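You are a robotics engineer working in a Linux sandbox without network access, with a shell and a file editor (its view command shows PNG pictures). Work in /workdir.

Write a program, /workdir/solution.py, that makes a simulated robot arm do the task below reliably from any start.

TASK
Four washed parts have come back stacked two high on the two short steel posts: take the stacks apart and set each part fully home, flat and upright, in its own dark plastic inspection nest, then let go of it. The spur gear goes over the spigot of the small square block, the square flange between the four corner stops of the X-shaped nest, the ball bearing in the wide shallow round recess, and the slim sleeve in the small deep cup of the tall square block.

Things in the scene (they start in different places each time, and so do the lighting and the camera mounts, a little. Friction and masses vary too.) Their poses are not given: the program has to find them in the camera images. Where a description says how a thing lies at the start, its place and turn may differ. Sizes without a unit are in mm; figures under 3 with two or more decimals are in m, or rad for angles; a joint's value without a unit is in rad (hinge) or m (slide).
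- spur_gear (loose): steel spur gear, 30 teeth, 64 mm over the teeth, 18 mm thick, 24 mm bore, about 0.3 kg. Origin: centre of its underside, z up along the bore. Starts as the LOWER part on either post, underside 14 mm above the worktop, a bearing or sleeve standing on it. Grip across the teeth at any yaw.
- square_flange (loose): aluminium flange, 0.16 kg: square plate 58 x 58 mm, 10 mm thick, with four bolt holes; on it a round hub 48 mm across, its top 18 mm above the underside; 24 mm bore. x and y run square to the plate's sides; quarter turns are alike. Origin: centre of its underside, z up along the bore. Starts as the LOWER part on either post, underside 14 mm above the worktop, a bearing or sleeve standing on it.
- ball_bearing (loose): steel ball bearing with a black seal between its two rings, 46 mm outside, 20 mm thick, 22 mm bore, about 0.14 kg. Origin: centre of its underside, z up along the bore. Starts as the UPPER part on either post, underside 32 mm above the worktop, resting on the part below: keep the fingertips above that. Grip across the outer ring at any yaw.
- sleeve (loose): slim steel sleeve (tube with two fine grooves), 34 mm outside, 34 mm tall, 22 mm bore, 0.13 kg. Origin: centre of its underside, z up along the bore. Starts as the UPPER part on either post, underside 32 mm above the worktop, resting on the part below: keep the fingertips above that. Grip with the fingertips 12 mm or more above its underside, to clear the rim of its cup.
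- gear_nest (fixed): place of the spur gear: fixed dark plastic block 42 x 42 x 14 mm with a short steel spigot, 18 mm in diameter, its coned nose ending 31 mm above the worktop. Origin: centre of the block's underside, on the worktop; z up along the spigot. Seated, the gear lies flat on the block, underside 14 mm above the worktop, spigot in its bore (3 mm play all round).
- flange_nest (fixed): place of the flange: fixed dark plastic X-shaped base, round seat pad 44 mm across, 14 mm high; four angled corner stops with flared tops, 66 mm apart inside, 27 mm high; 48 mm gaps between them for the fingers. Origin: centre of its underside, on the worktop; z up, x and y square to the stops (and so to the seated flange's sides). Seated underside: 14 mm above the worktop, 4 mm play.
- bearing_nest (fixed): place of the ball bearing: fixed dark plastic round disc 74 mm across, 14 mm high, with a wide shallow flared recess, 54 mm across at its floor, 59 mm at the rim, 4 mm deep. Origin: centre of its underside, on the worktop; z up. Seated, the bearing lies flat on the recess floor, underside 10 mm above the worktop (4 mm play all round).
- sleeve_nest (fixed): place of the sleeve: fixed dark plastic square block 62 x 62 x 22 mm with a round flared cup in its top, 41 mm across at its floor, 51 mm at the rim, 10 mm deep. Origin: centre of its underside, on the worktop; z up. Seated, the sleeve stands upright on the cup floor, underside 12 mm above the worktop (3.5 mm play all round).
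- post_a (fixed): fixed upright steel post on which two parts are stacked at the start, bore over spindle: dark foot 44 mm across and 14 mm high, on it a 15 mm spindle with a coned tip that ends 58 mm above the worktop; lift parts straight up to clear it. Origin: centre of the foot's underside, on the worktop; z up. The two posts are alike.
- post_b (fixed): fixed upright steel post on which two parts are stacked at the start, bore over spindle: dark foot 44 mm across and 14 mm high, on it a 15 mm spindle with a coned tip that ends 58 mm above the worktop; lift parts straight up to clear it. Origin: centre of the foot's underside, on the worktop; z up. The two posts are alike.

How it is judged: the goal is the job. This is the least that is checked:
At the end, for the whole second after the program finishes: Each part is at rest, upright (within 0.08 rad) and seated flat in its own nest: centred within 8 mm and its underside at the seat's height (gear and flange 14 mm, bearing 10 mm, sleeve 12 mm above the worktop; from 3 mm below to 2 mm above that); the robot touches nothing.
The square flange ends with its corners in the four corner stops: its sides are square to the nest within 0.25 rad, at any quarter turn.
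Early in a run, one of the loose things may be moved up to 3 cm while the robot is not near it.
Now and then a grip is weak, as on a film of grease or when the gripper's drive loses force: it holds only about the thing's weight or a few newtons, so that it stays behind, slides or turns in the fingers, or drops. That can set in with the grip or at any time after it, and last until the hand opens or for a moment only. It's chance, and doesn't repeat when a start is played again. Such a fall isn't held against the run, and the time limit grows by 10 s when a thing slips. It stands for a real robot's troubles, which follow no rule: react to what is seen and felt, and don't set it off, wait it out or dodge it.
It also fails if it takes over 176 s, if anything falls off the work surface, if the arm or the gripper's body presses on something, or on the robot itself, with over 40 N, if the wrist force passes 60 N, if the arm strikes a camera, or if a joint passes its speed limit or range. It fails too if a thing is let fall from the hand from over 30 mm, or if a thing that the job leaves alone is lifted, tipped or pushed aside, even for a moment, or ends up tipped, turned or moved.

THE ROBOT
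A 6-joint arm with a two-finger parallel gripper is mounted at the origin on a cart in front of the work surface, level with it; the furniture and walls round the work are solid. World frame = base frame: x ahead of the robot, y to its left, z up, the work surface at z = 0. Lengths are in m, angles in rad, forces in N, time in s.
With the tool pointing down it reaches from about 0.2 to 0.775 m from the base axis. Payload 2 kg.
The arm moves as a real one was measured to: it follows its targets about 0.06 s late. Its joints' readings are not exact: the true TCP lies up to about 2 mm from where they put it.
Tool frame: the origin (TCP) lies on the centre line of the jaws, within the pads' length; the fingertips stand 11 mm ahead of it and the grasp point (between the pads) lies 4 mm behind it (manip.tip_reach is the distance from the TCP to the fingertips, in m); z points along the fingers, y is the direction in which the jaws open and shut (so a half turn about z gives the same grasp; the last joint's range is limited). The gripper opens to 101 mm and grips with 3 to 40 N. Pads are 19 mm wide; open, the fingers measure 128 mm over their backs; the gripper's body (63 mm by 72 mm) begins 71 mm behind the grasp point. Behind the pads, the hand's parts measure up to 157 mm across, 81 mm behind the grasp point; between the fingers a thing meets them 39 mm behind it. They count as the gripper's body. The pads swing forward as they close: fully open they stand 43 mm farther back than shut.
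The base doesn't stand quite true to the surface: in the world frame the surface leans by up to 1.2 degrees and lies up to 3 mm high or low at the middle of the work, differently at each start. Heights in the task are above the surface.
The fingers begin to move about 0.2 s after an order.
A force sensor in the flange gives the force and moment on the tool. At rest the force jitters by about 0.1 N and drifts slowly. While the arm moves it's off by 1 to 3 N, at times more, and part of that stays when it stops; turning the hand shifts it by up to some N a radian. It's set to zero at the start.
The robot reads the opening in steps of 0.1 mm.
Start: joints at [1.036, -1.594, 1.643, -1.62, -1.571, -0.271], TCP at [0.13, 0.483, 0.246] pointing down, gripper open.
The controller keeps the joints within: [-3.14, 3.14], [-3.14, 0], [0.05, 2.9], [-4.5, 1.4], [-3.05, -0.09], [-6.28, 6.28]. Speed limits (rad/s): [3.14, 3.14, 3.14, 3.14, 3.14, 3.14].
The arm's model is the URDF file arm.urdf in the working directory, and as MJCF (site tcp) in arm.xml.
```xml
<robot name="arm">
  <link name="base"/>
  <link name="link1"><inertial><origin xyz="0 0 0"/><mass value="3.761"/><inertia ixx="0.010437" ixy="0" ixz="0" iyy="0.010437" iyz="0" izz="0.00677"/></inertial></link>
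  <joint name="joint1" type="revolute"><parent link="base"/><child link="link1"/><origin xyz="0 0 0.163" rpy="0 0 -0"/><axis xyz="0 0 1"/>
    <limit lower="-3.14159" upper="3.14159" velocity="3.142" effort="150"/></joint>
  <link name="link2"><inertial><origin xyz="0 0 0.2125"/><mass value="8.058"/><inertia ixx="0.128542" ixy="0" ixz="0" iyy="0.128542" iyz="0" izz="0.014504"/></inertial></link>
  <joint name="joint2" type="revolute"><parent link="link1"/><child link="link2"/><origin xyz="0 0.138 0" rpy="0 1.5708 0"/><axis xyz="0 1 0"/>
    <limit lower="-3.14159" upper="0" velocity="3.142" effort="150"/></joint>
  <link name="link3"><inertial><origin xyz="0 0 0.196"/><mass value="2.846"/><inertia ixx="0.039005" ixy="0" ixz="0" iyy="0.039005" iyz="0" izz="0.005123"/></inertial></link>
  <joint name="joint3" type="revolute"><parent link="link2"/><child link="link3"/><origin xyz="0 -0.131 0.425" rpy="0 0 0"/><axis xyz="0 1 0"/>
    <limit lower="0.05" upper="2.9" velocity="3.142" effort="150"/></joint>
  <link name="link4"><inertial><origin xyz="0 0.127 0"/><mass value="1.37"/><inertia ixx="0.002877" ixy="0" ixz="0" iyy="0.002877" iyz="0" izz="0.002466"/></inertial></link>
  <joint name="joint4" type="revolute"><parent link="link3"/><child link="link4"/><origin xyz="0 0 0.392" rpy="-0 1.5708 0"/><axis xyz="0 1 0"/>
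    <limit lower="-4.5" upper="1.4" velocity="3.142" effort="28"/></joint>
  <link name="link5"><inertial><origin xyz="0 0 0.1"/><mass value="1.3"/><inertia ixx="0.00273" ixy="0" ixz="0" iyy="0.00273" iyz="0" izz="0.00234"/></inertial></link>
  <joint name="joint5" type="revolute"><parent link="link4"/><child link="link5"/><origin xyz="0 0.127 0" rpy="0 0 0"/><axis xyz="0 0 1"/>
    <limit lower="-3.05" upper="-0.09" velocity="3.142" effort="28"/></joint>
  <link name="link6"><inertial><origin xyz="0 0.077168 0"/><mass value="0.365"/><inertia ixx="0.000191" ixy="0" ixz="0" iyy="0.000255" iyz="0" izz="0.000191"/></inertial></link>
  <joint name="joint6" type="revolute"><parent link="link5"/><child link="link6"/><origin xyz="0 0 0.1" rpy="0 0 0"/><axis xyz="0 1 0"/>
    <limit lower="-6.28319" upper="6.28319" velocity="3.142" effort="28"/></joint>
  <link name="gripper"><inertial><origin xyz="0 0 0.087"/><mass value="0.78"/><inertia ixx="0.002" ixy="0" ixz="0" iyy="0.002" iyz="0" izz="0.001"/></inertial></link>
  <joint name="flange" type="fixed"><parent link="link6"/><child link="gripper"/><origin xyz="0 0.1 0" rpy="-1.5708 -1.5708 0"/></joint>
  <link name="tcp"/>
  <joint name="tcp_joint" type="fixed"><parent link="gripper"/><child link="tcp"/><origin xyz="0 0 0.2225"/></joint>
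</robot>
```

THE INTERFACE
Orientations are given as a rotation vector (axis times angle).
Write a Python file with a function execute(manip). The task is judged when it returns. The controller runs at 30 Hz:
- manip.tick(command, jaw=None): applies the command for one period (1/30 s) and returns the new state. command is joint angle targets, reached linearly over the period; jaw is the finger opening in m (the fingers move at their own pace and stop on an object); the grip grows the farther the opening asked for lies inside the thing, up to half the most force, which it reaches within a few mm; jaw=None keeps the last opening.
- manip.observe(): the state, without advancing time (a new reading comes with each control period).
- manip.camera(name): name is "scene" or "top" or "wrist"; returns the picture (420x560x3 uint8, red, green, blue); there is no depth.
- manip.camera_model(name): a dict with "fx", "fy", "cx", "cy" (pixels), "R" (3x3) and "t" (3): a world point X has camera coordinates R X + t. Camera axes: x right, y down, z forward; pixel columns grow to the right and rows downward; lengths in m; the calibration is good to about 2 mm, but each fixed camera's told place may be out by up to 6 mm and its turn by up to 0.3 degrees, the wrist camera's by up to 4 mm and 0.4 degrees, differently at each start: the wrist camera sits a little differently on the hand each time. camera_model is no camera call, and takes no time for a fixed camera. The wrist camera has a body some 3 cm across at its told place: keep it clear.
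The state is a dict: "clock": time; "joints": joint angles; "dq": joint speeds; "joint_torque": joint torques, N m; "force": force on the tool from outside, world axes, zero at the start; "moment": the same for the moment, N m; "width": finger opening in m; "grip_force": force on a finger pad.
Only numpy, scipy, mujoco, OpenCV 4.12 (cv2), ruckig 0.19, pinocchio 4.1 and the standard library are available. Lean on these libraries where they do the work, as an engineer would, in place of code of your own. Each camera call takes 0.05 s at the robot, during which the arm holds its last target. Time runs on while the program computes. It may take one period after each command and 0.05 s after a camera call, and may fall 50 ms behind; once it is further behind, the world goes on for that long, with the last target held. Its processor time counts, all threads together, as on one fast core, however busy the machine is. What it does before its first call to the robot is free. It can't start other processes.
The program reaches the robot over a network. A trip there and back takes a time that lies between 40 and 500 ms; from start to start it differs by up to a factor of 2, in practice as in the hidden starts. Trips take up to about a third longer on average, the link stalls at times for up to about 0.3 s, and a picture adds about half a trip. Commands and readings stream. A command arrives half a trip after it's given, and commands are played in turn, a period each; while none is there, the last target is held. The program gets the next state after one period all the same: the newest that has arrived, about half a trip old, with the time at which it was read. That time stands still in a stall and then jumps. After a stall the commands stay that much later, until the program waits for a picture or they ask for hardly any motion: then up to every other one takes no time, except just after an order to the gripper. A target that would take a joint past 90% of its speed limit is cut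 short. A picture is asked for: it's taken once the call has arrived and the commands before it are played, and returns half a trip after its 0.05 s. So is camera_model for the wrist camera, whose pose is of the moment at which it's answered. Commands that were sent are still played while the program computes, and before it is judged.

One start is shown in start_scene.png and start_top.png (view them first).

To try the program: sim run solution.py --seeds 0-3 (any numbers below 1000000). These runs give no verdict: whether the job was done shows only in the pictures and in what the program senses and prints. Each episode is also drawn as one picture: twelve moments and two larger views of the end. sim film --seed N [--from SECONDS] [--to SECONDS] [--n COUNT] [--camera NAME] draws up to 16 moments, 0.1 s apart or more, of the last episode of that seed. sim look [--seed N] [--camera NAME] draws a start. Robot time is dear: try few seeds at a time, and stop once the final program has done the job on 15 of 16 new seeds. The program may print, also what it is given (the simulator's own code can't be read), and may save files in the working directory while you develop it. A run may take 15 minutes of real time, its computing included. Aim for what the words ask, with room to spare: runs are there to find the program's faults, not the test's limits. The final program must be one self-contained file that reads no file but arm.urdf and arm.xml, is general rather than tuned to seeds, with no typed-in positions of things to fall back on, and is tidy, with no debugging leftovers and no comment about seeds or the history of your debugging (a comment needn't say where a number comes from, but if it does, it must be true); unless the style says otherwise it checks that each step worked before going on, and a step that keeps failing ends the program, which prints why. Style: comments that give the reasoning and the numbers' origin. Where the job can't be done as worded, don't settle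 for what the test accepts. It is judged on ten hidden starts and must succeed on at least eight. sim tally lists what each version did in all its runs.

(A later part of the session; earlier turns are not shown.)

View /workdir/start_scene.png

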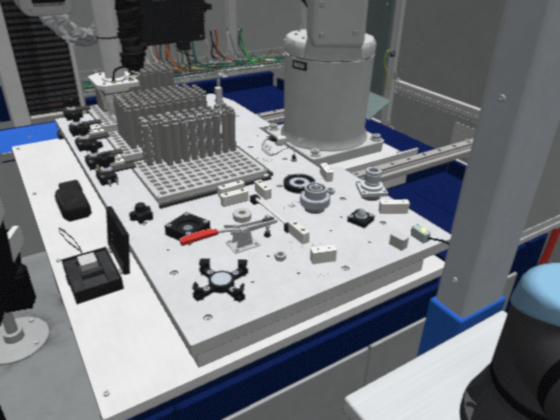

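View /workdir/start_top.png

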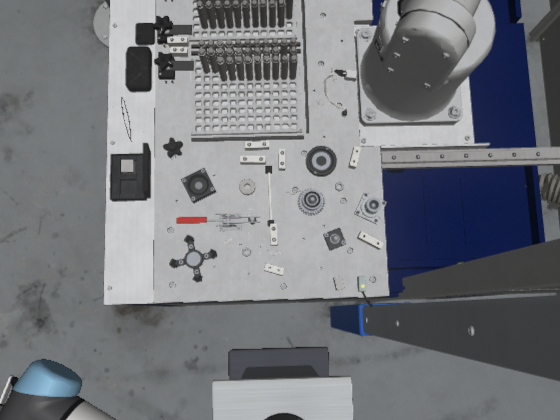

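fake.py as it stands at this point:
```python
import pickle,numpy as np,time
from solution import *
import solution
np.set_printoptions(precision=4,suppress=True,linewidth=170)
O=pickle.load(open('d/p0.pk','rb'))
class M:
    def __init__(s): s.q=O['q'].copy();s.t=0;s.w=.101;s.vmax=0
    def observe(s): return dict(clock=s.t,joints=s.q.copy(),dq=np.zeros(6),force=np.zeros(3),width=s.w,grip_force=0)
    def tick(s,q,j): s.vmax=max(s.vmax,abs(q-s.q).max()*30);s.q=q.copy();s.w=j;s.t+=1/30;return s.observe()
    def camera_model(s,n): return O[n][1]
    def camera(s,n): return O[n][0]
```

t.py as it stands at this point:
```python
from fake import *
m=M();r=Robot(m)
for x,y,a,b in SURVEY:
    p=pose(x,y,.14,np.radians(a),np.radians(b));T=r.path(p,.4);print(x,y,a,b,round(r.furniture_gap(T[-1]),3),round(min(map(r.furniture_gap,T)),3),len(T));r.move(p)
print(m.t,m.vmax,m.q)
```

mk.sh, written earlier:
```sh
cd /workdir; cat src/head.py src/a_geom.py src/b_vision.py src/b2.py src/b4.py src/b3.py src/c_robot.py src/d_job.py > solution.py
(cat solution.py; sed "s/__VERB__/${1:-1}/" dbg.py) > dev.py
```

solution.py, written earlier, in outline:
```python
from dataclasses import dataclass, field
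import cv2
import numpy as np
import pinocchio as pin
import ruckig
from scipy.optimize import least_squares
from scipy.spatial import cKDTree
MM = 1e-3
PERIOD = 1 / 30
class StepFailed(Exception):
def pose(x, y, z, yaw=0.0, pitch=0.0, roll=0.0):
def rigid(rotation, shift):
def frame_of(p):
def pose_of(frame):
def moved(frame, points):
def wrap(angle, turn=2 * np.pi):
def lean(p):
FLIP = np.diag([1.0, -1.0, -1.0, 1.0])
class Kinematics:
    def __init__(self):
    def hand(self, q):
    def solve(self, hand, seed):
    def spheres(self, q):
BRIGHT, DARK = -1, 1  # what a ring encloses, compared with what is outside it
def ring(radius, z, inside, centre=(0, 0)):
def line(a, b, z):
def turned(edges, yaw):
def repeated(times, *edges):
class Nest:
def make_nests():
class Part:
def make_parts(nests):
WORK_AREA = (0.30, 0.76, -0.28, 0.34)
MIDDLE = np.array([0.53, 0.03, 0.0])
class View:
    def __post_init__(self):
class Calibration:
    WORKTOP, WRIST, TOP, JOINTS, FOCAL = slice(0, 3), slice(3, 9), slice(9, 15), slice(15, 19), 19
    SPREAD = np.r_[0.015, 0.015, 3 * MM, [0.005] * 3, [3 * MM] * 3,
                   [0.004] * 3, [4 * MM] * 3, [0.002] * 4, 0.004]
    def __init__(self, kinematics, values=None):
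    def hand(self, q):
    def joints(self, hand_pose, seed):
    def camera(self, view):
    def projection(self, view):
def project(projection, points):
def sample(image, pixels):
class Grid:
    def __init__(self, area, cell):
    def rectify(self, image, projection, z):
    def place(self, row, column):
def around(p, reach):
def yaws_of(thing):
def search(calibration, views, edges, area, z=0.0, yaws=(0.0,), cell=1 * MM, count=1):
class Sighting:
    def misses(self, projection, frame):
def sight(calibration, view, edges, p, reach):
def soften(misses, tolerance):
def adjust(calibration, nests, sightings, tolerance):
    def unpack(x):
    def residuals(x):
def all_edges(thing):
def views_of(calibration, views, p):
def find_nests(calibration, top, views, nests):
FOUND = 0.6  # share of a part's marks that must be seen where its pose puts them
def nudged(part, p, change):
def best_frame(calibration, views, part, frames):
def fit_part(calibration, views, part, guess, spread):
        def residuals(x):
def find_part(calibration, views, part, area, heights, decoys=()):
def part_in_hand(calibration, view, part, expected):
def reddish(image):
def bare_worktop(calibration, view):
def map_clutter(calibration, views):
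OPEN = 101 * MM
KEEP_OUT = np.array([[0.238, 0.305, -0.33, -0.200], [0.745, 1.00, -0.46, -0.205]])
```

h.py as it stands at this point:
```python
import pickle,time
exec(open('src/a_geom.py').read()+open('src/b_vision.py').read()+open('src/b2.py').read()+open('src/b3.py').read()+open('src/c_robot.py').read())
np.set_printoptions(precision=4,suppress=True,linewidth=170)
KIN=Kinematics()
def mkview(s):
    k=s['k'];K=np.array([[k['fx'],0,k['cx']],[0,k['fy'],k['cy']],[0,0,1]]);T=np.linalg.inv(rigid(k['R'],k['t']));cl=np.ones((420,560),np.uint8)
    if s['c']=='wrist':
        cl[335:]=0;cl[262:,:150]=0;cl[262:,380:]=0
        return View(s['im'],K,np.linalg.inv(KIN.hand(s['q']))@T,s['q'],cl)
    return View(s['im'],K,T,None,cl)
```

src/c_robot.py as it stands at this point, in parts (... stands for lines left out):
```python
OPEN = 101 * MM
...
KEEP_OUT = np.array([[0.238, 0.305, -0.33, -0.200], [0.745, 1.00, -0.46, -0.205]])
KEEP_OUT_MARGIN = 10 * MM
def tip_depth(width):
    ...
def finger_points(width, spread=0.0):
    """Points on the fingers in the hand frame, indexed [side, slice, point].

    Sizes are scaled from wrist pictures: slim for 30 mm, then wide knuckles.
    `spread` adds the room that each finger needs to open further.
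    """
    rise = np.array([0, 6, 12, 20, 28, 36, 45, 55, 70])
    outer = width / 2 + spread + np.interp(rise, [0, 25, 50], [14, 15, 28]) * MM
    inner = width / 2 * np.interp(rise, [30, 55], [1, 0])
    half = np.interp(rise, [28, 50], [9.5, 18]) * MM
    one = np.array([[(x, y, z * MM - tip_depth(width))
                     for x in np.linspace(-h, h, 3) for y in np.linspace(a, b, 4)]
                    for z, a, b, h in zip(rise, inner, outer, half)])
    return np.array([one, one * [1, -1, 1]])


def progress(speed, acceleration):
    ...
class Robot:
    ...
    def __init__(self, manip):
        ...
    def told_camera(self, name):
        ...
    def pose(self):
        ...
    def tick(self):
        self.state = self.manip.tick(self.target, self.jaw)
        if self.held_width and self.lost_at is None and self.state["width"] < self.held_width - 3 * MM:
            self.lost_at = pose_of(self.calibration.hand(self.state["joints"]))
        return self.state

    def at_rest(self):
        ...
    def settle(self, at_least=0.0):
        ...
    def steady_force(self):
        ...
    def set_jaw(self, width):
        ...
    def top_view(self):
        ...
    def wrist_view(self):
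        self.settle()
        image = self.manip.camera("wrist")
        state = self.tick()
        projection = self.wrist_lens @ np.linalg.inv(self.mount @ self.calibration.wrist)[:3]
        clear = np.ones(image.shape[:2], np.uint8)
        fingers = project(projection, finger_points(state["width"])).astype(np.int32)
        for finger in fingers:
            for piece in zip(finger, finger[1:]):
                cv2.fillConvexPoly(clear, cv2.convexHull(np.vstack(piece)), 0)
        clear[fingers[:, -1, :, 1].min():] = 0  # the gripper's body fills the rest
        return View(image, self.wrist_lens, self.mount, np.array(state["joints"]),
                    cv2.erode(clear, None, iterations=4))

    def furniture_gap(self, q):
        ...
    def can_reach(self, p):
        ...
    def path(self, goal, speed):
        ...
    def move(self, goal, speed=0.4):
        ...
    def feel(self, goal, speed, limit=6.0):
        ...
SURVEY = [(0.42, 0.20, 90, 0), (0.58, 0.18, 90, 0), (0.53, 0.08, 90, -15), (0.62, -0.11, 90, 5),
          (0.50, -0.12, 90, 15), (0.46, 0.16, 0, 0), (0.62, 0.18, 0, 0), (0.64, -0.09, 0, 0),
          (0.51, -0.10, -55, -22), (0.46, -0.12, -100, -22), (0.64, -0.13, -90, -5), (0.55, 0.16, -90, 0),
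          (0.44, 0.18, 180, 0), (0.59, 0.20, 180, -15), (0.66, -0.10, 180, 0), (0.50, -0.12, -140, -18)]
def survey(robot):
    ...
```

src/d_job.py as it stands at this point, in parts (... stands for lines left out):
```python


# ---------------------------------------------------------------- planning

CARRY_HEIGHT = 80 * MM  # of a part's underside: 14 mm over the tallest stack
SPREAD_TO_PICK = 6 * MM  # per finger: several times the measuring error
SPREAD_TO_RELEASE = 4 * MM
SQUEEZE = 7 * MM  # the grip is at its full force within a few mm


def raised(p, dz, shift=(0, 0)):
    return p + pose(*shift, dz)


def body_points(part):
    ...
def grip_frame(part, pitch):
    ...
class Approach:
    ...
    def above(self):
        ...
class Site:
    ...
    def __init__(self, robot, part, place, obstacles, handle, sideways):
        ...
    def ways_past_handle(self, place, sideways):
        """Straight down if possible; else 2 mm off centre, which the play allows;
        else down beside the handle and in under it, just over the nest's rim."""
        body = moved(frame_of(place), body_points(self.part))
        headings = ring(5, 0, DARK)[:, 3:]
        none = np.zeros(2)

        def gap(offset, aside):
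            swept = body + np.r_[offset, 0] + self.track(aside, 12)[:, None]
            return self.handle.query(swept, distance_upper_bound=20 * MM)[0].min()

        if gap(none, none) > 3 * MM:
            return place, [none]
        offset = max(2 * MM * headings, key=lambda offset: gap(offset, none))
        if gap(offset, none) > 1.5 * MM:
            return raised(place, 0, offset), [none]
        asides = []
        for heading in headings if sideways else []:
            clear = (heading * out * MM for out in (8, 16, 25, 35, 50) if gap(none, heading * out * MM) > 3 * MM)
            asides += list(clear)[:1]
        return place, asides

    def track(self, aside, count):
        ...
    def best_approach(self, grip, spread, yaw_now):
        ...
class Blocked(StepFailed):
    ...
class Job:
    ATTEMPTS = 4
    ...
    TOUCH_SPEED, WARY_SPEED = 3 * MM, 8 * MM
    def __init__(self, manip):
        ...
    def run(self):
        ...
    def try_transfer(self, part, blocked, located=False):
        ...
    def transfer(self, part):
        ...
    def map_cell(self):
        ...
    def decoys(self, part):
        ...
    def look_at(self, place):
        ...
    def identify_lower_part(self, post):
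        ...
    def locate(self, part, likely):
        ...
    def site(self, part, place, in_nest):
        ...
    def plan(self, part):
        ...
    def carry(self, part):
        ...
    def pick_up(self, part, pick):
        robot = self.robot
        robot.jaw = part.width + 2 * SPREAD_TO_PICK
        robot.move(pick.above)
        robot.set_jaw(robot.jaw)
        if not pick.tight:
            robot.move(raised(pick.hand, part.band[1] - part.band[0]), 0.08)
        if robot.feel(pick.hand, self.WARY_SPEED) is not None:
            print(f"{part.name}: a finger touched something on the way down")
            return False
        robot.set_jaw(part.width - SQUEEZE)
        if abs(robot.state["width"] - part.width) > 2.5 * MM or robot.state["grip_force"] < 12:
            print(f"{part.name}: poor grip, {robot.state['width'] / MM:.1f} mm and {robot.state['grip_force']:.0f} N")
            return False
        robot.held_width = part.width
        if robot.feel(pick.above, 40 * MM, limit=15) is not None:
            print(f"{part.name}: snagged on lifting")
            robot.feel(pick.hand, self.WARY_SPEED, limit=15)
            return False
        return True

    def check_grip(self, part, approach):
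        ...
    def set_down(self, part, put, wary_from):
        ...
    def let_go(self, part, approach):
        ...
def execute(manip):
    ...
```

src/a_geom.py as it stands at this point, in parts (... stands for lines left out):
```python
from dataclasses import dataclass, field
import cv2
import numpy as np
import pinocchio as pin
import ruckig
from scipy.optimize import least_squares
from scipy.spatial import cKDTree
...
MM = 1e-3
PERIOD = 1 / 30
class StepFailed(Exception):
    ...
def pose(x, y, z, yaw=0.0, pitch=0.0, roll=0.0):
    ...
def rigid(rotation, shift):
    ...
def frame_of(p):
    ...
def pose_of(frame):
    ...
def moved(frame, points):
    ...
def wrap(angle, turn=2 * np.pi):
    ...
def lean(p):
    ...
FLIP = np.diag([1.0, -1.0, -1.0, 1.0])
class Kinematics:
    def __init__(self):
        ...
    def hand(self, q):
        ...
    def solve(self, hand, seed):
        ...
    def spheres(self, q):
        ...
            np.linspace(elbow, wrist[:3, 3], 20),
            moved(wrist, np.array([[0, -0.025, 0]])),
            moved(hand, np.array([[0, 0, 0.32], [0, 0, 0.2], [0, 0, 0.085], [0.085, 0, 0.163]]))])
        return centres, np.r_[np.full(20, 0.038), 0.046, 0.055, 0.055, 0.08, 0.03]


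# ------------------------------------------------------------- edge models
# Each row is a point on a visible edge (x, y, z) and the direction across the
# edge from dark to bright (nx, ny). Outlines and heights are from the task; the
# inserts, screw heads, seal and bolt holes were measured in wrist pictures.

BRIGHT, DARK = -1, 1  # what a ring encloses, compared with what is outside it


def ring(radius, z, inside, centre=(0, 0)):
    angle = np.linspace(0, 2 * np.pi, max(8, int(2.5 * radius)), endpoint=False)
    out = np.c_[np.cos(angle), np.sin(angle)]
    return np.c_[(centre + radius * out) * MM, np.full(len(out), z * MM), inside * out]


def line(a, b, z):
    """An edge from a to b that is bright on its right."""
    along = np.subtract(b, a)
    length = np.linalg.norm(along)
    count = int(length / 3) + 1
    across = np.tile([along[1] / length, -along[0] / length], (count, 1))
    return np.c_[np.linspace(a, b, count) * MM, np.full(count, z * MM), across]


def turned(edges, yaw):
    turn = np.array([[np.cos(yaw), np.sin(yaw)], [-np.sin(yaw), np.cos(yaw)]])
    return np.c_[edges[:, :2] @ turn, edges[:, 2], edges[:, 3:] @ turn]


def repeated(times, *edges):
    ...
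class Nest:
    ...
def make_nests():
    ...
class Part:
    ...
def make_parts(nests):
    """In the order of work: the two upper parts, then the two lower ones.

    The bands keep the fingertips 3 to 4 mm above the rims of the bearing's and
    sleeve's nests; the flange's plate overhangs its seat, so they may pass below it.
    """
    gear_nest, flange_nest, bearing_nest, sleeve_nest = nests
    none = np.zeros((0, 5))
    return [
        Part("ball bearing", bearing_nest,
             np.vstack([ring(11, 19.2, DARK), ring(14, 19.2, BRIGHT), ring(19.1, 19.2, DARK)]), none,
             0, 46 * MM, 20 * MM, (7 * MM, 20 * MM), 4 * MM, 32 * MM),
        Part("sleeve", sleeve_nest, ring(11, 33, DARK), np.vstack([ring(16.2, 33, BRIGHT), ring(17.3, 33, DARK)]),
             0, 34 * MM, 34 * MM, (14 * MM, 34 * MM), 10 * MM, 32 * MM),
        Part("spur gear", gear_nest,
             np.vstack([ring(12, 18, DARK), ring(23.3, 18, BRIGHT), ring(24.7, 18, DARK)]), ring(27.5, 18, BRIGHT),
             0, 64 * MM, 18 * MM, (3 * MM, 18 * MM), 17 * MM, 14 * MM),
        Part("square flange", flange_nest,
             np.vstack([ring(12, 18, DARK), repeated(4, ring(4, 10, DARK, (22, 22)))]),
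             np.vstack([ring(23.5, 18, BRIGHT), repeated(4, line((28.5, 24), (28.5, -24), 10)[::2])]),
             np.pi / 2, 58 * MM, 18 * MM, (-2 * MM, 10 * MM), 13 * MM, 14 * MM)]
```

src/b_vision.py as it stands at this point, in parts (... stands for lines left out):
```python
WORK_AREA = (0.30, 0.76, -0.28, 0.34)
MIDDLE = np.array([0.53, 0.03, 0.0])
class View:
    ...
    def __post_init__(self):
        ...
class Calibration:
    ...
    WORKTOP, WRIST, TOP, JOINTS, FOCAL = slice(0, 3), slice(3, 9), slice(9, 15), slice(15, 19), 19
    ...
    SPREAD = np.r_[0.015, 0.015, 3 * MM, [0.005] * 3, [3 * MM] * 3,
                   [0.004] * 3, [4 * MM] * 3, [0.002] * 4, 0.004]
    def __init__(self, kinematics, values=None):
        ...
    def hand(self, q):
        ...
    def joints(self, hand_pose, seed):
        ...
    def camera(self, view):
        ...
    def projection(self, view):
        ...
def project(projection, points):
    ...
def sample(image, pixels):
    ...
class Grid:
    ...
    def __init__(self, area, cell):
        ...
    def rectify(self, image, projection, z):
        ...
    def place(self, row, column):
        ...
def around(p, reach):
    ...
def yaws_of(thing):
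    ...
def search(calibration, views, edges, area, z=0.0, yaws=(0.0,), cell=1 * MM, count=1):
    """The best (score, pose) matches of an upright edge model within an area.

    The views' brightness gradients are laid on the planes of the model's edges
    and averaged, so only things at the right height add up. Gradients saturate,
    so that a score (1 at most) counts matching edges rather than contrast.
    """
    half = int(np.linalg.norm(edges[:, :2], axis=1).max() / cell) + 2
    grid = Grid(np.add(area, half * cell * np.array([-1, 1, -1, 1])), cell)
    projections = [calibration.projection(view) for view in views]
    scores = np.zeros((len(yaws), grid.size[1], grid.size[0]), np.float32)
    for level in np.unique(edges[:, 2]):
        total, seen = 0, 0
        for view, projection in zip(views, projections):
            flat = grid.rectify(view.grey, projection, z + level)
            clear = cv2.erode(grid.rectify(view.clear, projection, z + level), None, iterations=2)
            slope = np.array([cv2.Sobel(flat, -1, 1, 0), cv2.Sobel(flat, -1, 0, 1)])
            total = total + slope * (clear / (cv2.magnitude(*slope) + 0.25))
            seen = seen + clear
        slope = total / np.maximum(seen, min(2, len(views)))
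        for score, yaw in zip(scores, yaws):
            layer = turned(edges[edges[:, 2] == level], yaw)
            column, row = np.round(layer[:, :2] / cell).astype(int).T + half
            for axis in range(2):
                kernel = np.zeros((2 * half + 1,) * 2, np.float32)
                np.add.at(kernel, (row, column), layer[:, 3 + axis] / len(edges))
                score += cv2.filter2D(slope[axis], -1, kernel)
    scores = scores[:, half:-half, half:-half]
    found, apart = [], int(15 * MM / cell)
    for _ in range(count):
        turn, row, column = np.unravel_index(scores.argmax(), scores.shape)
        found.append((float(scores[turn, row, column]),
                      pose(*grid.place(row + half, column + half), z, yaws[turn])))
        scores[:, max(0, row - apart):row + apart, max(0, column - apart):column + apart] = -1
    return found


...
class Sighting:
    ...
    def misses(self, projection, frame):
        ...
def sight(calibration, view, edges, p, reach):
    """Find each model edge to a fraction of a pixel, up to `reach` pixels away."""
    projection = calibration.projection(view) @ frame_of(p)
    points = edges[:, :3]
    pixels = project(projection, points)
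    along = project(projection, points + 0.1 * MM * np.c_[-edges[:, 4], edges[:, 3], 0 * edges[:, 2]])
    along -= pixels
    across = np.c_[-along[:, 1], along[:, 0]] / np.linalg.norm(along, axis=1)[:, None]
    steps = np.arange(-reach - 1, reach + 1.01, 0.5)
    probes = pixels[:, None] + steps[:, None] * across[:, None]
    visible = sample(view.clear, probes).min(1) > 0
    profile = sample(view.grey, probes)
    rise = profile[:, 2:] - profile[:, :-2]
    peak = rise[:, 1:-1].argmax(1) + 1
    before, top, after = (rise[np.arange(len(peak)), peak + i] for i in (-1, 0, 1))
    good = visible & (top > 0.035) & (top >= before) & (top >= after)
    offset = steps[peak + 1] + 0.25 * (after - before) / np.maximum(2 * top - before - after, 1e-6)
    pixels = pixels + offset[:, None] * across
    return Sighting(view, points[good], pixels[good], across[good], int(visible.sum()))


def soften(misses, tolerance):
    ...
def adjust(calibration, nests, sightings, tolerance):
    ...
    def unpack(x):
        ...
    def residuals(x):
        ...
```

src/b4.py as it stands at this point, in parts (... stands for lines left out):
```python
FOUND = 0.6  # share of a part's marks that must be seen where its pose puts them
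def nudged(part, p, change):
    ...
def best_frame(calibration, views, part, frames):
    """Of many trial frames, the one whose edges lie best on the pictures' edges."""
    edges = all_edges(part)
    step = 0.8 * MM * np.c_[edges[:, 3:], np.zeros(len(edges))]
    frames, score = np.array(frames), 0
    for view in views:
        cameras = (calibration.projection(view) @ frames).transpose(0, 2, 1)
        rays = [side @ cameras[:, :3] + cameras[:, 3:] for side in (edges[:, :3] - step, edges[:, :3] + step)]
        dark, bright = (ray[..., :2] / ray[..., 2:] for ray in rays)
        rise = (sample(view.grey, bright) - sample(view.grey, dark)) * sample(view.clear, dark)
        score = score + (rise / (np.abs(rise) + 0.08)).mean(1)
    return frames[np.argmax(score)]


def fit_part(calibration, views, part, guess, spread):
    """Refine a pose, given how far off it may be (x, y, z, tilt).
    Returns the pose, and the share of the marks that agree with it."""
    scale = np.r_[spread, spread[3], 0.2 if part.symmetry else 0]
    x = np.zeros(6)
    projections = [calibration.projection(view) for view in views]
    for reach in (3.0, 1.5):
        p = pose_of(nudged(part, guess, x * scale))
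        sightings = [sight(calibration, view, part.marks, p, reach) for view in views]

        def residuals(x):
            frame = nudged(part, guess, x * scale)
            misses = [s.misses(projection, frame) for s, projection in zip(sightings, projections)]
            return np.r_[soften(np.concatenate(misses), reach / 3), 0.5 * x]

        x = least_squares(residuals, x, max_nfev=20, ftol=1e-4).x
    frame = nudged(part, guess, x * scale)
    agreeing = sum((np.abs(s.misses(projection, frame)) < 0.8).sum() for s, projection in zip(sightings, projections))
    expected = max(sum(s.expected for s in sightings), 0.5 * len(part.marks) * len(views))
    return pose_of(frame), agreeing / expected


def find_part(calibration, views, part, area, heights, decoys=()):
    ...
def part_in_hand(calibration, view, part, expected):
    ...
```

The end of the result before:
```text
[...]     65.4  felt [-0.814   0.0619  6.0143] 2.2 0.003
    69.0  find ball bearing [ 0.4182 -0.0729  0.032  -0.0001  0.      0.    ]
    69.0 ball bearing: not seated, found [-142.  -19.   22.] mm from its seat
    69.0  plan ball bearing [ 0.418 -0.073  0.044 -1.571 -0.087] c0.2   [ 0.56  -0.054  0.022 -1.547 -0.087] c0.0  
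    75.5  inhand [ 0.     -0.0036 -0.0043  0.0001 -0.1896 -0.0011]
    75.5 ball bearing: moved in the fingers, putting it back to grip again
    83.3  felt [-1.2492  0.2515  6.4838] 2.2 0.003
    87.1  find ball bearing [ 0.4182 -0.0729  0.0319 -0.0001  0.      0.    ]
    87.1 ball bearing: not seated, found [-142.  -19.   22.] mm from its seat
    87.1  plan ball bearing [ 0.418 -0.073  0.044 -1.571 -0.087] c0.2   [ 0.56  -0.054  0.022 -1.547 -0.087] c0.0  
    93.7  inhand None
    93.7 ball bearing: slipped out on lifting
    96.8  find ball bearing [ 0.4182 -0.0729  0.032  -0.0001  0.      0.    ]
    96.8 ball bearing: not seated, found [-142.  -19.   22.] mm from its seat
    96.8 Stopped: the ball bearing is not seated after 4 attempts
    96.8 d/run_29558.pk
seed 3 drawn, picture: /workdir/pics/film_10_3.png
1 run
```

```bash
cd /workdir; cat > show.py <<'E'
from fake import *
import sys
def load(n):
    L=pickle.load(open(f'd/run_{n}.pk','rb'));L['V']=[View(*a) for a in L['views']];L['C']=Calibration(Kinematics(),L['cal']);L['N']=make_nests()
    for a,b in zip(L['N'],L['nests']):a.pose=b
    L['P']={p.name:p for p in make_parts(L['N'])};return L
def crop(L,v,part,p,draw=True,h=80,z=2):
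    u=project(L['C'].projection(v)@frame_of(p),part.marks[:,:3]);c=u.mean(0)
    A=np.array([[z,0,z*(h-c[0])],[0,z,z*(h-c[1])]]);i=v.image[...,::-1].copy();i[...,1][v.clear==0]+=25
    o=cv2.warpAffine(i,A,(2*h*z,2*h*z),flags=cv2.INTER_CUBIC)
    if draw:
        for a in (u-c+h)*z: cv2.circle(o,tuple(np.round(a).astype(int).tolist()),0,(0,0,255),-1)
    return o
def sheet(I,n=5):
    I=I+[I[0]*0]*(-len(I)%n);cv2.imwrite('m.png',np.vstack([np.hstack(I[i:i+n]) for i in range(0,len(I),n)]))
if __name__=='__main__':
    L=load(sys.argv[1]);I=[]
    for c in L['calls']:
        part=L['P'][c[1]]
        if c[0]=='hand': I.append(crop(L,L['V'][c[2][0]],part,c[3]))
        elif len(c[2])<3 and len(sys.argv)>2:
            p=c[-1] if c[-1] is not None else pose(np.mean(c[3][:2]),np.mean(c[3][2:]),c[4][0])
            I+=[crop(L,L['V'][k],part,p) for k in c[2]]
    sheet(I,5 if len(I)>4 else 4)
E
python3 show.py 29558; python3 -c "
from show import *
S=np.array(load(29558)['st'])
for s in S[(S[:,0]>35)&(S[:,0]<40)][::4]:print(s[:6])
print()
for s in S[(S[:,0]>90)&(S[:,0]<94)][::4]:print(s[:6])"
```

View /workdir/m.png

```text
[35.0083  0.058   0.     -1.5706 -2.6586 -0.8938]
[35.1583  0.058   0.     -2.0034 -2.3911 -0.6803]
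[35.2917  0.058   0.     -1.7406 -2.4944 -0.2312]
[35.4083  0.058   0.     -1.5314 -2.0289 -0.072 ]
[35.5417  0.058   0.     -1.6796 -2.2005 -0.0728]
[35.6917  0.058   0.     -0.9375 -2.294   0.6361]
[35.8167  0.058   0.     -0.8272 -2.074  -0.0162]
[35.9417  0.058   0.     -1.5233 -2.2234  0.6182]
[36.0917  0.058   0.     -1.2079 -1.9137  0.0602]
[36.225   0.058   0.     -2.1617 -2.0948 -0.4962]
[36.3583  0.058   0.     -1.9956 -1.6843 -0.3141]
[36.4917  0.058   0.     -1.8565 -2.2304  0.1558]
[36.625   0.058   0.     -1.7169 -2.0585 -0.0452]
[36.7583  0.058   0.     -1.5067 -2.5892 -0.1991]
[36.8917  0.058   0.     -1.236  -2.6394  0.165 ]
[37.025   0.058   0.     -1.686  -2.0613 -0.1195]
[37.15    0.058   0.     -1.0156 -2.3005 -0.0129]
[37.2833  0.058   0.     -1.2244 -2.2142 -0.492 ]
[37.425   0.0477  0.     -1.1195 -2.4665 -0.1463]
[37.5417  0.0441 19.8594 -0.8302 -1.9359  2.8435]
[37.6833  0.0441 19.8598 -0.6705 -1.7621  2.7088]
[37.825   0.0441 19.8601 -0.7398 -1.4698  2.6511]
[37.9583  0.0441 19.8596 -0.7621 -2.0803  2.4414]
[38.0917  0.0441 19.6173 -0.3813 -2.1925 -2.338 ]
[38.225   0.0441 19.6148 -1.1694 -3.1087 -2.0766]
[38.3583  0.0441 19.6151 -1.699  -1.9906 -2.6026]
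[38.4917  0.0441 19.615  -1.6565 -2.8829 -2.1291]
[38.625   0.0441 19.6148 -1.3861 -2.0067 -1.5052]
[38.7583  0.0441 19.6148 -1.2317 -2.355  -2.4867]
[38.8917  0.0441 19.6146 -2.032  -2.8335 -2.0022]
[39.025   0.0441 19.6148 -2.0185 -2.6618 -1.8683]
[39.1583  0.0441 19.6149 -1.4286 -2.5047 -2.0521]
[39.2917  0.0441 19.6126 -0.6572 -1.6597 -2.0094]
[39.6833  0.0441 19.6149 -1.3269 -1.6962 -1.5493]
[39.8083  0.0441 19.6152 -1.4441 -1.8696 -1.9093]
[39.9583  0.0441 19.615  -1.2798 -1.8647 -1.9817]

[90.0167  0.058   0.     -1.6501 -1.4805 -0.2775]
[90.15    0.058   0.     -1.5703 -1.9568 -0.4411]
[90.2667  0.058   0.     -1.7661 -1.9313  0.2823]
[90.4167  0.058   0.     -1.8455 -2.1183  0.5191]
[90.5333  0.058   0.     -0.9457 -2.479  -0.059 ]
[90.6833  0.058   0.     -1.6067 -3.1504 -0.4855]
[90.8167  0.058   0.     -1.0536 -2.4819  0.2988]
[90.95    0.058   0.     -1.3284 -2.344  -0.5253]
[91.0833  0.058   0.     -1.463  -2.2495 -0.4966]
[91.2167  0.058   0.     -1.4077 -2.4021 -0.457 ]
[91.3333  0.0575  0.     -1.8789 -2.3108 -0.7235]
[91.4833  0.0441 19.8282 -1.4869 -2.247   1.4017]
[91.6167  0.0441 19.8921 -1.4315 -2.2134  1.7885]
[91.75    0.0445  7.9808 -0.9004 -2.4209 -0.4577]
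[91.875   0.0445  7.8242 -0.9801 -2.5221 -0.3775]
[92.0167  0.0445  7.7525 -0.6043 -2.533  -1.2737]
[92.1417  0.0445  6.9839 -1.8558 -2.3047 -0.8762]
[92.2833  0.0444  7.7839 -1.747  -1.4864 -1.558 ]
[92.4167  0.0404  3.4444 -1.4699 -2.0773  6.7363]
[92.55    0.039   0.     -1.2711 -2.4185 -0.5479]
[92.6833  0.039   0.     -1.1311 -1.8937 -0.9228]
[92.8167  0.039   0.     -1.4571 -2.2552 -1.4886]
[92.9417  0.039   0.     -1.6965 -2.4584 -0.7766]
[93.0833  0.039   0.     -0.9543 -1.5641 -0.3399]
[93.2167  0.039   0.     -1.9194 -2.985  -1.6851]
[93.3417  0.039   0.     -1.7452 -1.9879 -1.3187]
[93.7333  0.039   0.     -1.9817 -1.978  -1.5524]
[93.85    0.039   0.     -2.1541 -1.9103 -1.4194]
[93.8667  0.039   0.     -1.6743 -2.1217 -1.6335]
```

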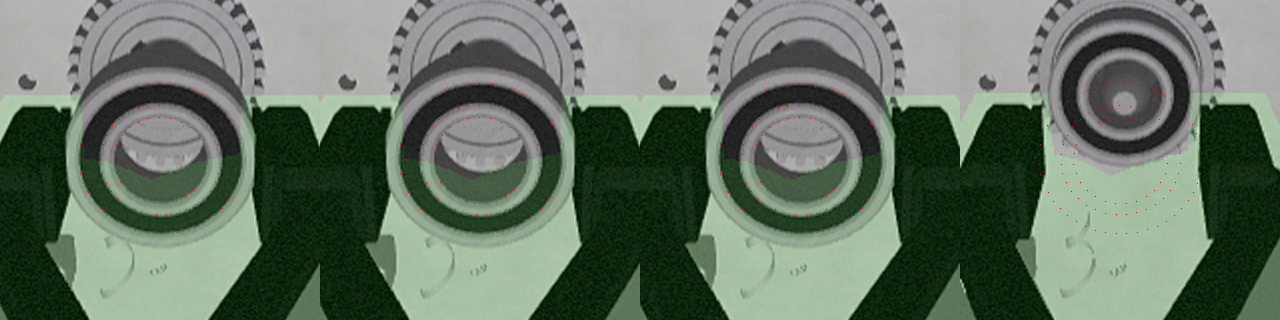

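```bash
cd /workdir; cat > ed.py <<'E'
def sub(f,*prs):
    s=open(f).read()
    for a,b in prs:
        assert a in s,a; s=s.replace(a,b)
    open(f,'w').write(s)
E
python3 - <<'E'
from ed import sub
sub('src/c_robot.py',("np.interp(rise, [30, 55], [1, 0])","np.interp(rise, [30, 82 + tip_depth(width) / MM], [1, 0])"),("self.held_width - 3 * MM","self.held_width - 2.5 * MM"))
sub('src/d_job.py',('abs(robot.state["width"] - part.width) > 2.5 * MM or robot.state["grip_force"] < 12','abs(robot.state["width"] + PAD_GIVE - part.width) > 2.5 * MM or robot.state["grip_force"] < 12'),("robot.held_width = part.width",'robot.held_width = robot.state["width"]'),("SQUEEZE = 7 * MM  # the grip is at its full force within a few mm","SQUEEZE = 8 * MM  # the grip is at its full force within a few mm\nPAD_GIVE = 2 * MM  # a gripped part was found to read this much narrower than it is"))
E
sh mk.sh; cat >> dev.py <<'E'
_cg=Job.check_grip
Job.check_grip=lambda s,p,a:(_cg(s,p,a),None)[1]
E
sim run dev.py --seeds 3-4
```

```text
seed 3: ran (122.1 s, 3.51 s of it while the program computed)
  peaks (forces smoothed over 0.04 s; joint_speed as a share of its limit): {'wrist_N': 10.73, 'joint_speed': 0.58}
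  printed:
    26.2 cal [  6.5 -19.1  -2.3   3.1   3.6   2.9   0.2  -0.3   1.2  -0.   -2.5   2.5  -0.7   0.1   1.1   0.3   1.9  -2.7   1.6   0.3] [array([ 0.545 , -0.1584,  0.0172]), array([0.6143, 0.1893, 0.547 ]), array([ 0.5603, -0.0539,  0.0242]), array([0.4335, 0.217 , 1.3465])]
    26.2  find ball bearing [ 0.4182 -0.0728  0.0321  0.0002 -0.      0.    ]
    26.2  find sleeve [ 0.6828 -0.098   0.0319  0.     -0.      0.    ]
    32.3  find ball bearing [ 0.4181 -0.0728  0.032   0.0001 -0.      0.    ]
    32.3  plan ball bearing [ 0.418 -0.073  0.044 -1.571 -0.087] c0.6   [ 0.56  -0.054  0.022 -1.547 -0.087] c0.0  
    44.8  felt [-1.3803  0.6072  6.055 ] 2.2 0.003
    48.4  find ball bearing [ 0.5604 -0.0541  0.0101 -0.      0.      0.    ]
    48.4 ball bearing: seated, 0.2 mm off centre
    51.1  find sleeve [ 0.6828 -0.098   0.0321  0.0001 -0.      0.    ]
    51.1  plan sleeve [ 0.683 -0.098  0.053 -1.571  0.   ] c0.2   [ 0.434  0.217  0.033 -1.533  0.   ] c0.0  
    60.6  inhand [ 0.0017  0.0055 -0.0041  0.0051  0.1101  0.0494]
    65.0  felt [-1.1483 -0.9855  6.5108] 1.9 0.003
    68.7  find sleeve [0.4331 0.2202 0.0112 0.0007 0.0139 0.0952]
    68.7 sleeve: not seated, found [-0.  3. -1.] mm from its seat
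    68.7  plan sleeve [ 0.433  0.218  0.032 -1.571  0.095] c0.0   [ 0.434  0.217  0.033 -1.533  0.   ] c0.0  
    77.1  inhand [ 0.0001 -0.0033  0.0002  0.0003 -0.0998  0.0068]
    78.0  inhand [ 0.0002 -0.0032  0.0006 -0.0004 -0.096   0.0077]
    82.3  felt [-1.3419 -0.0531  5.9333] 2.5 0.003
    86.0  find sleeve [0.4338 0.2186 0.0111 0.0002 0.004  0.1137]
    86.0 sleeve: not seated, found [ 0.  2. -1.] mm from its seat
    86.0  plan sleeve [ 0.434  0.216  0.032 -1.571  0.114] c0.0   [ 0.434  0.217  0.033 -1.533  0.   ] c0.0  
    94.3  inhand [-0.     -0.004   0.0004  0.0001 -0.1204  0.0021]
    95.3  inhand [-0.0001 -0.0039  0.001   0.0002 -0.1178 -0.0031]
    99.6  felt [-0.9594 -0.5187  6.472 ] 2.5 0.003
    103.3  find sleeve [ 0.4336  0.2179  0.0113 -0.0001 -0.0017  0.1058]
    103.3 sleeve: not seated, found [ 0.  1. -1.] mm from its seat
    103.3  plan sleeve [ 0.434  0.216  0.032 -1.571  0.106] c0.0   [ 0.434  0.217  0.033 -1.533  0.   ] c0.0  
    111.4  inhand [-0.0002 -0.0041  0.0005 -0.0002 -0.1198 -0.0035]
    112.3  inhand [-0.     -0.0038  0.0008  0.0001 -0.1125 -0.0025]
    116.8  felt [-1.8031 -0.4907  6.5578] 2.5 0.003
    120.7  find sleeve [ 0.4338  0.2184  0.0111 -0.0003 -0.0058  0.1139]
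    120.7 sleeve: not seated, found [ 0.  1. -1.] mm from its seat
    120.7 Stopped: the sleeve is not seated after 4 attempts
    120.7 d/run_29558.pk
seed 4: ran (87.04 s, 3.57 s of it while the program computed)
  peaks (forces smoothed over 0.04 s; joint_speed as a share of its limit): {'wrist_N': 9.74, 'joint_speed': 0.57}
  printed:
    27.2 cal [-3.5 15.2  2.3  3.3  0.3  5.8  1.   1.5 -2.5  2.2  1.8 -4.3  2.  -2.2 -4.1  2.5  0.9 -2.2  1.1 -1.7] [array([ 0.5665, -0.0724, -0.0309]), array([ 0.4474, -0.1224,  1.4131]), array([0.6369, 0.1634, 0.0853]), array([ 0.6953, -0.0872,  1.1298])]
    27.2  find ball bearing [ 0.4279  0.2287  0.0316 -0.      0.      0.    ]
    27.2  find sleeve [ 0.5984 -0.1475  0.0317  0.     -0.      0.    ]
    33.3  find ball bearing [ 0.4279  0.229   0.0313 -0.      0.      0.    ]
    33.3  plan ball bearing [ 0.428  0.229  0.043 -2.356  0.   ] c0.0   [ 0.637  0.163  0.021 -2.271  0.   ] c0.0  
    47.6  felt [-1.2882 -0.1188  6.8024] 2.0 0.003
    51.3  find ball bearing [ 0.6369  0.1635  0.0094 -0.      0.      0.    ]
    51.3 ball bearing: seated, 0.1 mm off centre
    54.5  find sleeve [ 0.5984 -0.1475  0.0317  0.     -0.      0.    ]
    54.5  plan sleeve [ 0.598 -0.148  0.054 -1.833 -0.087] c0.0   [ 0.695 -0.087  0.034 -2.012 -0.087] c0.1  
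    61.7 sleeve: poor grip, 32.3 mm and 9 N
    65.5  find sleeve [ 0.5983 -0.1475  0.0317 -0.      0.      0.    ]
    65.5 sleeve: not seated, found [-97. -60.  20.] mm from its seat
    65.5  plan sleeve [ 0.598 -0.148  0.054 -2.356 -0.087] c0.0   [ 0.695 -0.087  0.034 -2.274 -0.087] c0.0  
    79.0  felt [-0.8064  1.1332  6.2222] 2.1 0.003
    82.8  find sleeve [ 0.6953 -0.087   0.0116 -0.      0.      0.    ]
    82.8 sleeve: seated, 0.1 mm off centre
    85.5  find spur gear None
    85.5  find square flange None
    85.5 Stopped: the lower part of a stack was not recognised
    85.5 d/run_33881.pk
seed 3 drawn, picture: /workdir/pics/film_12_3.png
seed 4 drawn, picture: /workdir/pics/film_12_4.png
2 run
```

```bash
cd /workdir; cat > t.py <<'E'
from show import *
I=[]
for n,idx in ((29558,(6,7,8,9)),(33881,(6,8,9,10,11))):
    L=load(n)
    for i in idx:
        c=L['calls'][i];part=L['P'][c[1]]
        p=c[3] if c[0]=='hand' else c[-1] if c[-1] is not None else pose(np.mean(c[3][:2]),np.mean(c[3][2:]),c[4][0])
        I+=[crop(L,L['V'][k],part,p,True,54,3) for k in c[2]]
sheet(I)
E
python3 t.py
```

View /workdir/m.png

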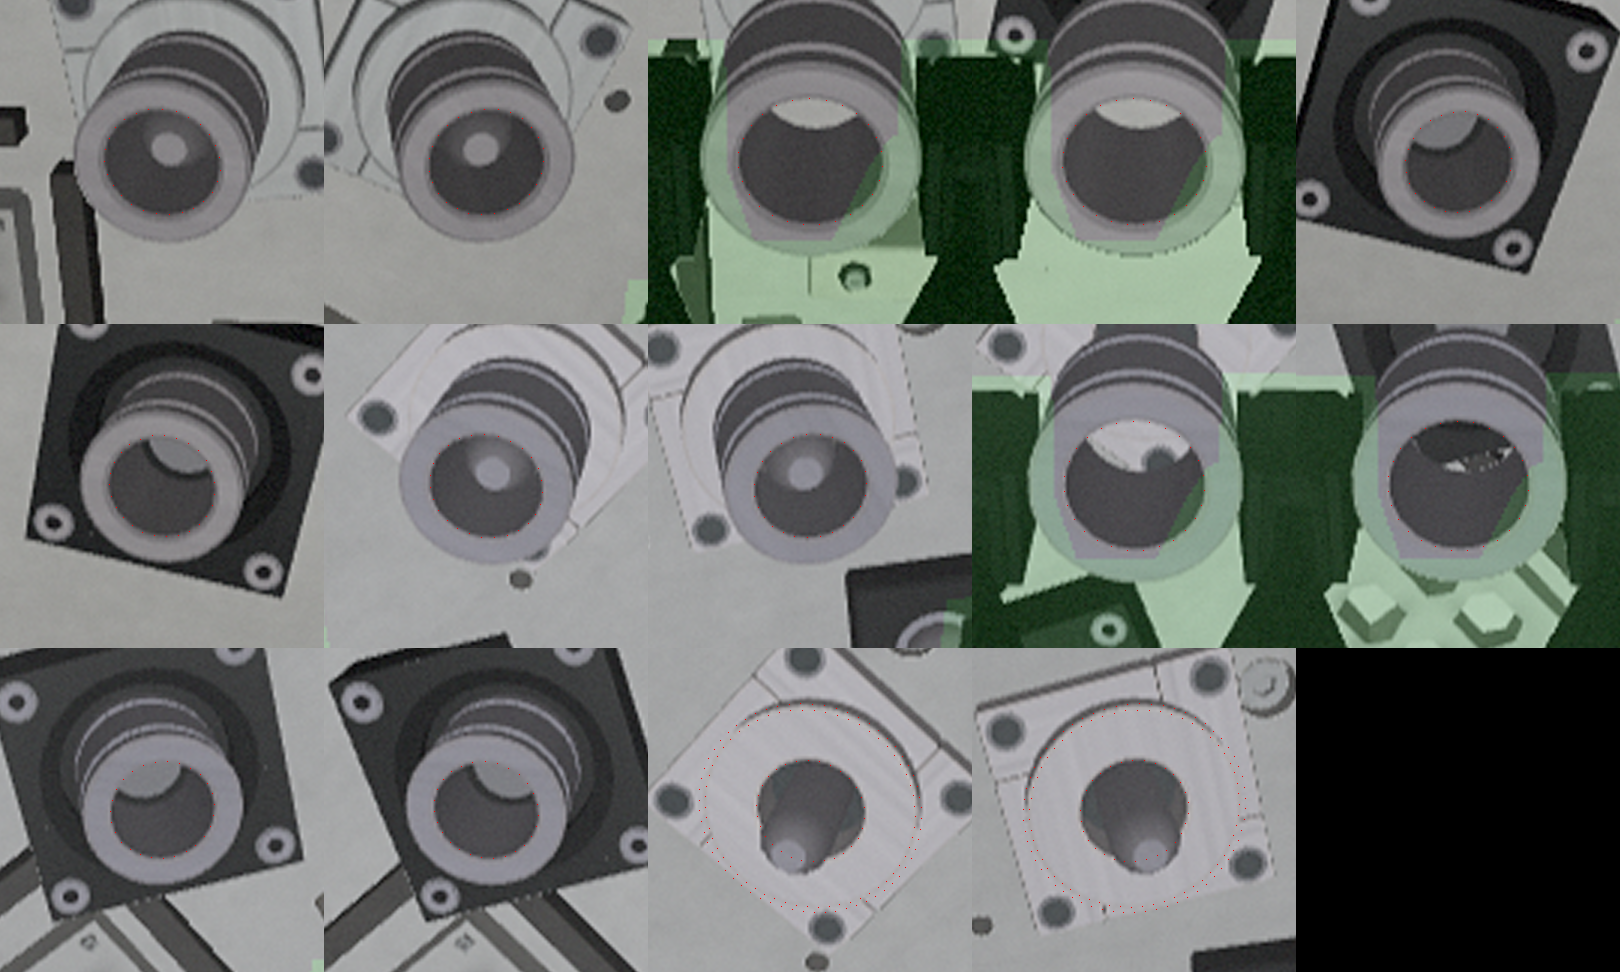

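```bash
cd /workdir; cat > t.py <<'E'
from show import *
for n,idx in ((29558,(6,7)),(33881,(6,8,10))):
    L=load(n);C=L['C']
    for i in idx:
        c=L['calls'][i];p=c[3] if c[0]=='hand' else c[-1];v=L['V'][c[2][0]]
        d=C.camera(v)[:2,3]-p[:2];a=np.arctan2(d[1],d[0])+np.linspace(-.6,.6,15);z=np.arange(-2,36,.25)
        X=p[:3]+np.stack(np.broadcast_arrays(.017*np.cos(a),.017*np.sin(a),z[:,None]*MM),-1)
        g=sample(v.grey,project(C.projection(v),X)).mean(1);print([(z[k],round(float(g[k]),2)) for k in range(1,len(z)-1) if g[k]>g[k-1] and g[k]>g[k+1]])
part=L['P']['square flange'];c=L['calls'][-1];V=[L['V'][k] for k in c[2]]
r=search(C,V,all_edges(part),c[3],.014,yaws_of(part));print(r);p=r[0][1]
for h in (22,22.5,23,23.5):
  for rr in (3.5,4):
    part.marks=np.vstack([ring(12,17.5,DARK),repeated(4,ring(rr,10,DARK,(h,h)))]);print(h,rr,fit_part(C,V,part,p,(.003,.003,.004,.1)))
E
python3 t.py
```

```text
[(np.float64(8.0), 0.61), (np.float64(16.0), 0.38), (np.float64(20.0), 0.38), (np.float64(20.5), 0.38), (np.float64(28.0), 0.64)]
[(np.float64(-1.25), 0.48), (np.float64(7.5), 0.67), (np.float64(16.75), 0.38), (np.float64(20.25), 0.38), (np.float64(20.75), 0.38), (np.float64(27.5), 0.7)]
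[(np.float64(8.0), 0.71), (np.float64(16.75), 0.47), (np.float64(27.75), 0.74)]
[(np.float64(7.5), 0.71), (np.float64(15.25), 0.46), (np.float64(18.75), 0.46), (np.float64(20.0), 0.46), (np.float64(27.25), 0.73)]
[(np.float64(7.75), 0.67), (np.float64(17.0), 0.44), (np.float64(27.75), 0.67)]
[(0.45405495166778564, array([ 0.5984, -0.1475,  0.014 ,  0.1309,  0.    ,  0.    ]))]
22 3.5 (array([ 0.5987, -0.1469,  0.0142,  0.09  , -0.0264,  0.0352]), np.float64(0.5725806451612904))
22 4 (array([ 0.5987, -0.1466,  0.0144,  0.0862, -0.0241,  0.0517]), np.float64(0.5071428571428571))
22.5 3.5 (array([ 0.5984, -0.1473,  0.014 ,  0.0936, -0.0071,  0.0187]), np.float64(0.6370967741935484))
22.5 4 (array([ 0.5986, -0.1473,  0.0144,  0.0851, -0.0183,  0.019 ]), np.float64(0.7071428571428572))
23 3.5 (array([ 0.5986, -0.1478,  0.0139,  0.0832, -0.0089, -0.0149]), np.float64(0.6935483870967742))
23 4 (array([ 0.5985, -0.1476,  0.014 ,  0.0872, -0.0084,  0.0029]), np.float64(0.8785714285714286))
23.5 3.5 (array([ 0.5983, -0.1475,  0.0138,  0.0865,  0.0026,  0.0002]), np.float64(0.6693548387096774))
23.5 4 (array([ 0.5984, -0.1477,  0.0134,  0.0872,  0.0055, -0.0123]), np.float64(0.8285714285714286))
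```

```bash
cd /workdir; python3 - <<'E'
from ed import sub
sub('src/a_geom.py',("# Each row is a point on a visible edge (x, y, z) and the direction across the\n# edge from dark to bright (nx, ny). Outlines and heights are from the task; the\n# inserts, screw heads, seal and bolt holes were measured in wrist pictures.",
"# Each row is a point on an edge (x, y, z), the direction across the edge from\n# dark to bright (nx, ny), and 1 if it lies on an outer wall, where it shows from\n# one side only. Outlines and heights are from the task; the inserts, screw\n# heads, seal, grooves, chamfers and bolt holes were measured in wrist pictures."),
("np.full(len(out), z * MM), inside * out]","np.full(len(out), z * MM), inside * out, np.zeros(len(out))]\n\n\ndef groove(radius, z):\n    \"\"\"A fine bright line round an outer wall.\"\"\"\n    return np.vstack([ring(radius - 0.55, z, DARK), ring(radius + 0.55, z, BRIGHT)]) + [0, 0, 0, 0, 0, 1]"),
("np.full(count, z * MM), across]","np.full(count, z * MM), across, np.zeros(count)]"),("edges[:, 3:] @ turn]","edges[:, 3:5] @ turn, edges[:, 5]]"),("np.zeros((0, 5))","np.zeros((0, 6))"),
('sleeve_nest, ring(11, 33, DARK), np','sleeve_nest, np.vstack([ring(11.1, 33, DARK), groove(17, 7.8), groove(17, 27.8)]),\n             np'),
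("ring(12, 18, DARK), repeated(4, ring(4, 10, DARK, (22, 22)))","ring(12, 17.5, DARK), repeated(4, ring(4, 10, DARK, (23.1, 23.1)))"),("ring(23.5, 18, B","ring(23.5, 17.5, B"),
("ring(12, 18, DARK), ring(23.3","ring(12, 17.5, DARK), ring(23.3"))
sub('src/b_vision.py',("    half = int(np.linalg","    edges = edges[edges[:, 5] == 0]\n    half = int(np.linalg"),
("    visible = sample(view.clear, probes).min(1) > 0\n","""    rays = moved(np.linalg.inv(frame_of(p)), calibration.camera(view)[:3, 3]) - points
    facing = (rays * points)[:, :2].sum(1) / np.linalg.norm(rays, axis=1) / np.linalg.norm(points[:, :2], axis=1)
    visible = (sample(view.clear, probes).min(1) > 0) & ((edges[:, 5] == 0) | (facing > 0.15))
"""))
sub('src/b4.py',("edges[:, 3:], np","edges[:, 3:5], np"),("scale = np.r_[spread, spread[3], 0.2 if part.symmetry else 0]\n    x = np.zeros(6)","scale = np.r_[spread, spread[3], 0.2 if part.symmetry else 0]\n    # The last unknown shifts all edges towards their bright side, as light on a\n    # chamfer does; without it that would pass for a change of distance.\n    x = np.zeros(7)"),("x * scale","x[:6] * scale"),("soften(np.concatenate(misses), reach / 3)","soften(np.concatenate(misses) + 0.5 * x[6], reach / 3)"),("s.misses(projection, frame)) < 0.8).sum() for","s.misses(projection, frame) + 0.5 * x[6]) < 0.8).sum()\n                   for"))
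sub('src/d_job.py',("ring(5, 0, DARK)[:, 3:]","ring(5, 0, DARK)[:, 3:5]"))
sub('src/c_robot.py',("for x in np.linspace(-h, h, 3) for y in np.linspace(a, b, 4)]","for y, side in np.linspace((a, 9.5 * MM), (b, h), 4) for x in (-side, 0, side)]"),("iterations=4","iterations=2"))
E
sh mk.sh; cat > re.py.txt <<'E'
E
cat > replay.py <<'E'
from show import *
import solution as S
sh=[];_f=S.fit_part
def fp(*a):
    r=_f(*a);sh.append((r[0],r[1]));return r
S.fit_part=fp
for n in sys.argv[1:]:
    L=load(n);C=L['C']
    for c in L['calls']:
        part=L['P'][c[1]];V=[L['V'][k] for k in c[2]];sh.clear()
        if c[0]=='hand':
            r=part_in_hand(C,V[0],part,c[3]);b=max(sh,key=lambda a:a[1]);d=pose_of(np.linalg.inv(frame_of(c[3]))@frame_of(b[0]));print(n,'hand',c[1],'ok' if r is c[3] else 'MOVED' if r is not None else 'NONE',(d[:3]*1e3).round(1),'lean %.3f'%lean(d),[round(float(a[1]),2) for a in sh])
        else:
            r=find_part(C,V,part,*c[3:6]);print(n,'find',c[1],r if r is None else (r[:3]*1e3).round(1),['%.3f/%.2f'%(lean(a[0]),a[1]) for a in sh])
E
rm re.py.txt; python3 replay.py 29558 33881
```

```text
29558 find ball bearing [418.3 -72.8  32.1] ['0.035/0.98', '0.000/0.98']
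29558 find sleeve [682.8 -98.   31.8] ['0.009/0.63', '0.084/0.21', '0.257/0.24', '0.000/0.62']
29558 find ball bearing [418.  -72.8  32.3] ['0.029/1.00', '0.000/1.00']
29558 hand ball bearing ok [ 0.6 -0.2  1.2] lean 0.006 [0.87]
29558 hand ball bearing ok [ 0.4 -0.1  0.8] lean 0.010 [1.0]
29558 find ball bearing [560.4 -54.1  10.3] ['0.032/1.00', '0.000/1.00']
29558 find sleeve [682.8 -98.   32.1] ['0.009/0.70', '0.127/0.14', '0.597/0.12', '0.000/0.76']
29558 hand sleeve ok [-0.2 -0.  -0.7] lean 0.003 [0.63, 0.63]
29558 hand sleeve ok [-0.  -0.2 -0.4] lean 0.005 [0.64, 0.64]
29558 find sleeve [433.5 217.1  11.4] ['0.003/0.78', '0.006/0.09', '0.442/0.11', '0.000/0.77']
29558 hand sleeve MOVED [3.4 0.2 1. ] lean 0.093 [0.69, 0.69]
29558 hand sleeve MOVED [3.3 0.2 1. ] lean 0.092 [0.7, 0.7]
29558 find sleeve [433.9 214.9  11.3] ['0.001/0.73', '0.072/0.09', '0.540/0.14', '0.000/0.73']
29558 hand sleeve MOVED [4.  0.  1.4] lean 0.109 [0.71, 0.7]
29558 hand sleeve MOVED [ 3.9 -0.   1.5] lean 0.108 [0.71, 0.71]
29558 find sleeve [433.6 214.3  11.6] ['0.003/0.73', '0.053/0.13', '0.407/0.12', '0.000/0.74']
29558 hand sleeve MOVED [ 3.7 -0.1  1.3] lean 0.102 [0.7, 0.7]
29558 hand sleeve MOVED [ 3.7 -0.2  1.2] lean 0.102 [0.7, 0.7]
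29558 find sleeve [433.6 214.6  11.5] ['0.003/0.71', '0.046/0.11', '0.384/0.13', '0.000/0.72']
33881 find ball bearing [427.9 228.7  31.7] ['0.011/1.00', '0.000/1.00']
33881 find sleeve [ 598.3 -147.5   31.7] ['0.004/0.61', '0.122/0.18', '0.136/0.19', '0.000/0.63']
33881 find ball bearing [427.8 228.9  31.8] ['0.028/1.00', '0.000/1.00']
33881 hand ball bearing ok [ 0.7 -0.2  0.8] lean 0.003 [0.88]
33881 hand ball bearing ok [ 0.7 -0.2  0.8] lean 0.005 [0.97]
33881 find ball bearing [636.8 163.4  10. ] ['0.030/1.00', '0.000/1.00']
33881 find sleeve [ 598.4 -147.5   31.7] ['0.002/0.69', '0.029/0.12', '0.585/0.11', '0.000/0.75']
33881 find sleeve [ 598.4 -147.5   31.7] ['0.043/0.62', '0.071/0.12', '0.400/0.13', '0.000/0.74']
33881 hand sleeve NONE [-0.3 -0.2 -1.4] lean 0.006 [0.56, 0.56]
33881 hand sleeve ok [-0.  -0.2 -1.1] lean 0.003 [0.68, 0.68]
33881 find sleeve [695.3 -87.1  11.7] ['0.001/0.75', '0.102/0.07', '0.674/0.08', '0.000/0.75']
33881 find spur gear None ['0.185/0.42', '0.244/0.41', '0.103/0.08', '0.382/0.16']
33881 find square flange [ 598.4 -147.6   13.9] ['0.007/0.88', '0.000/0.88']
```

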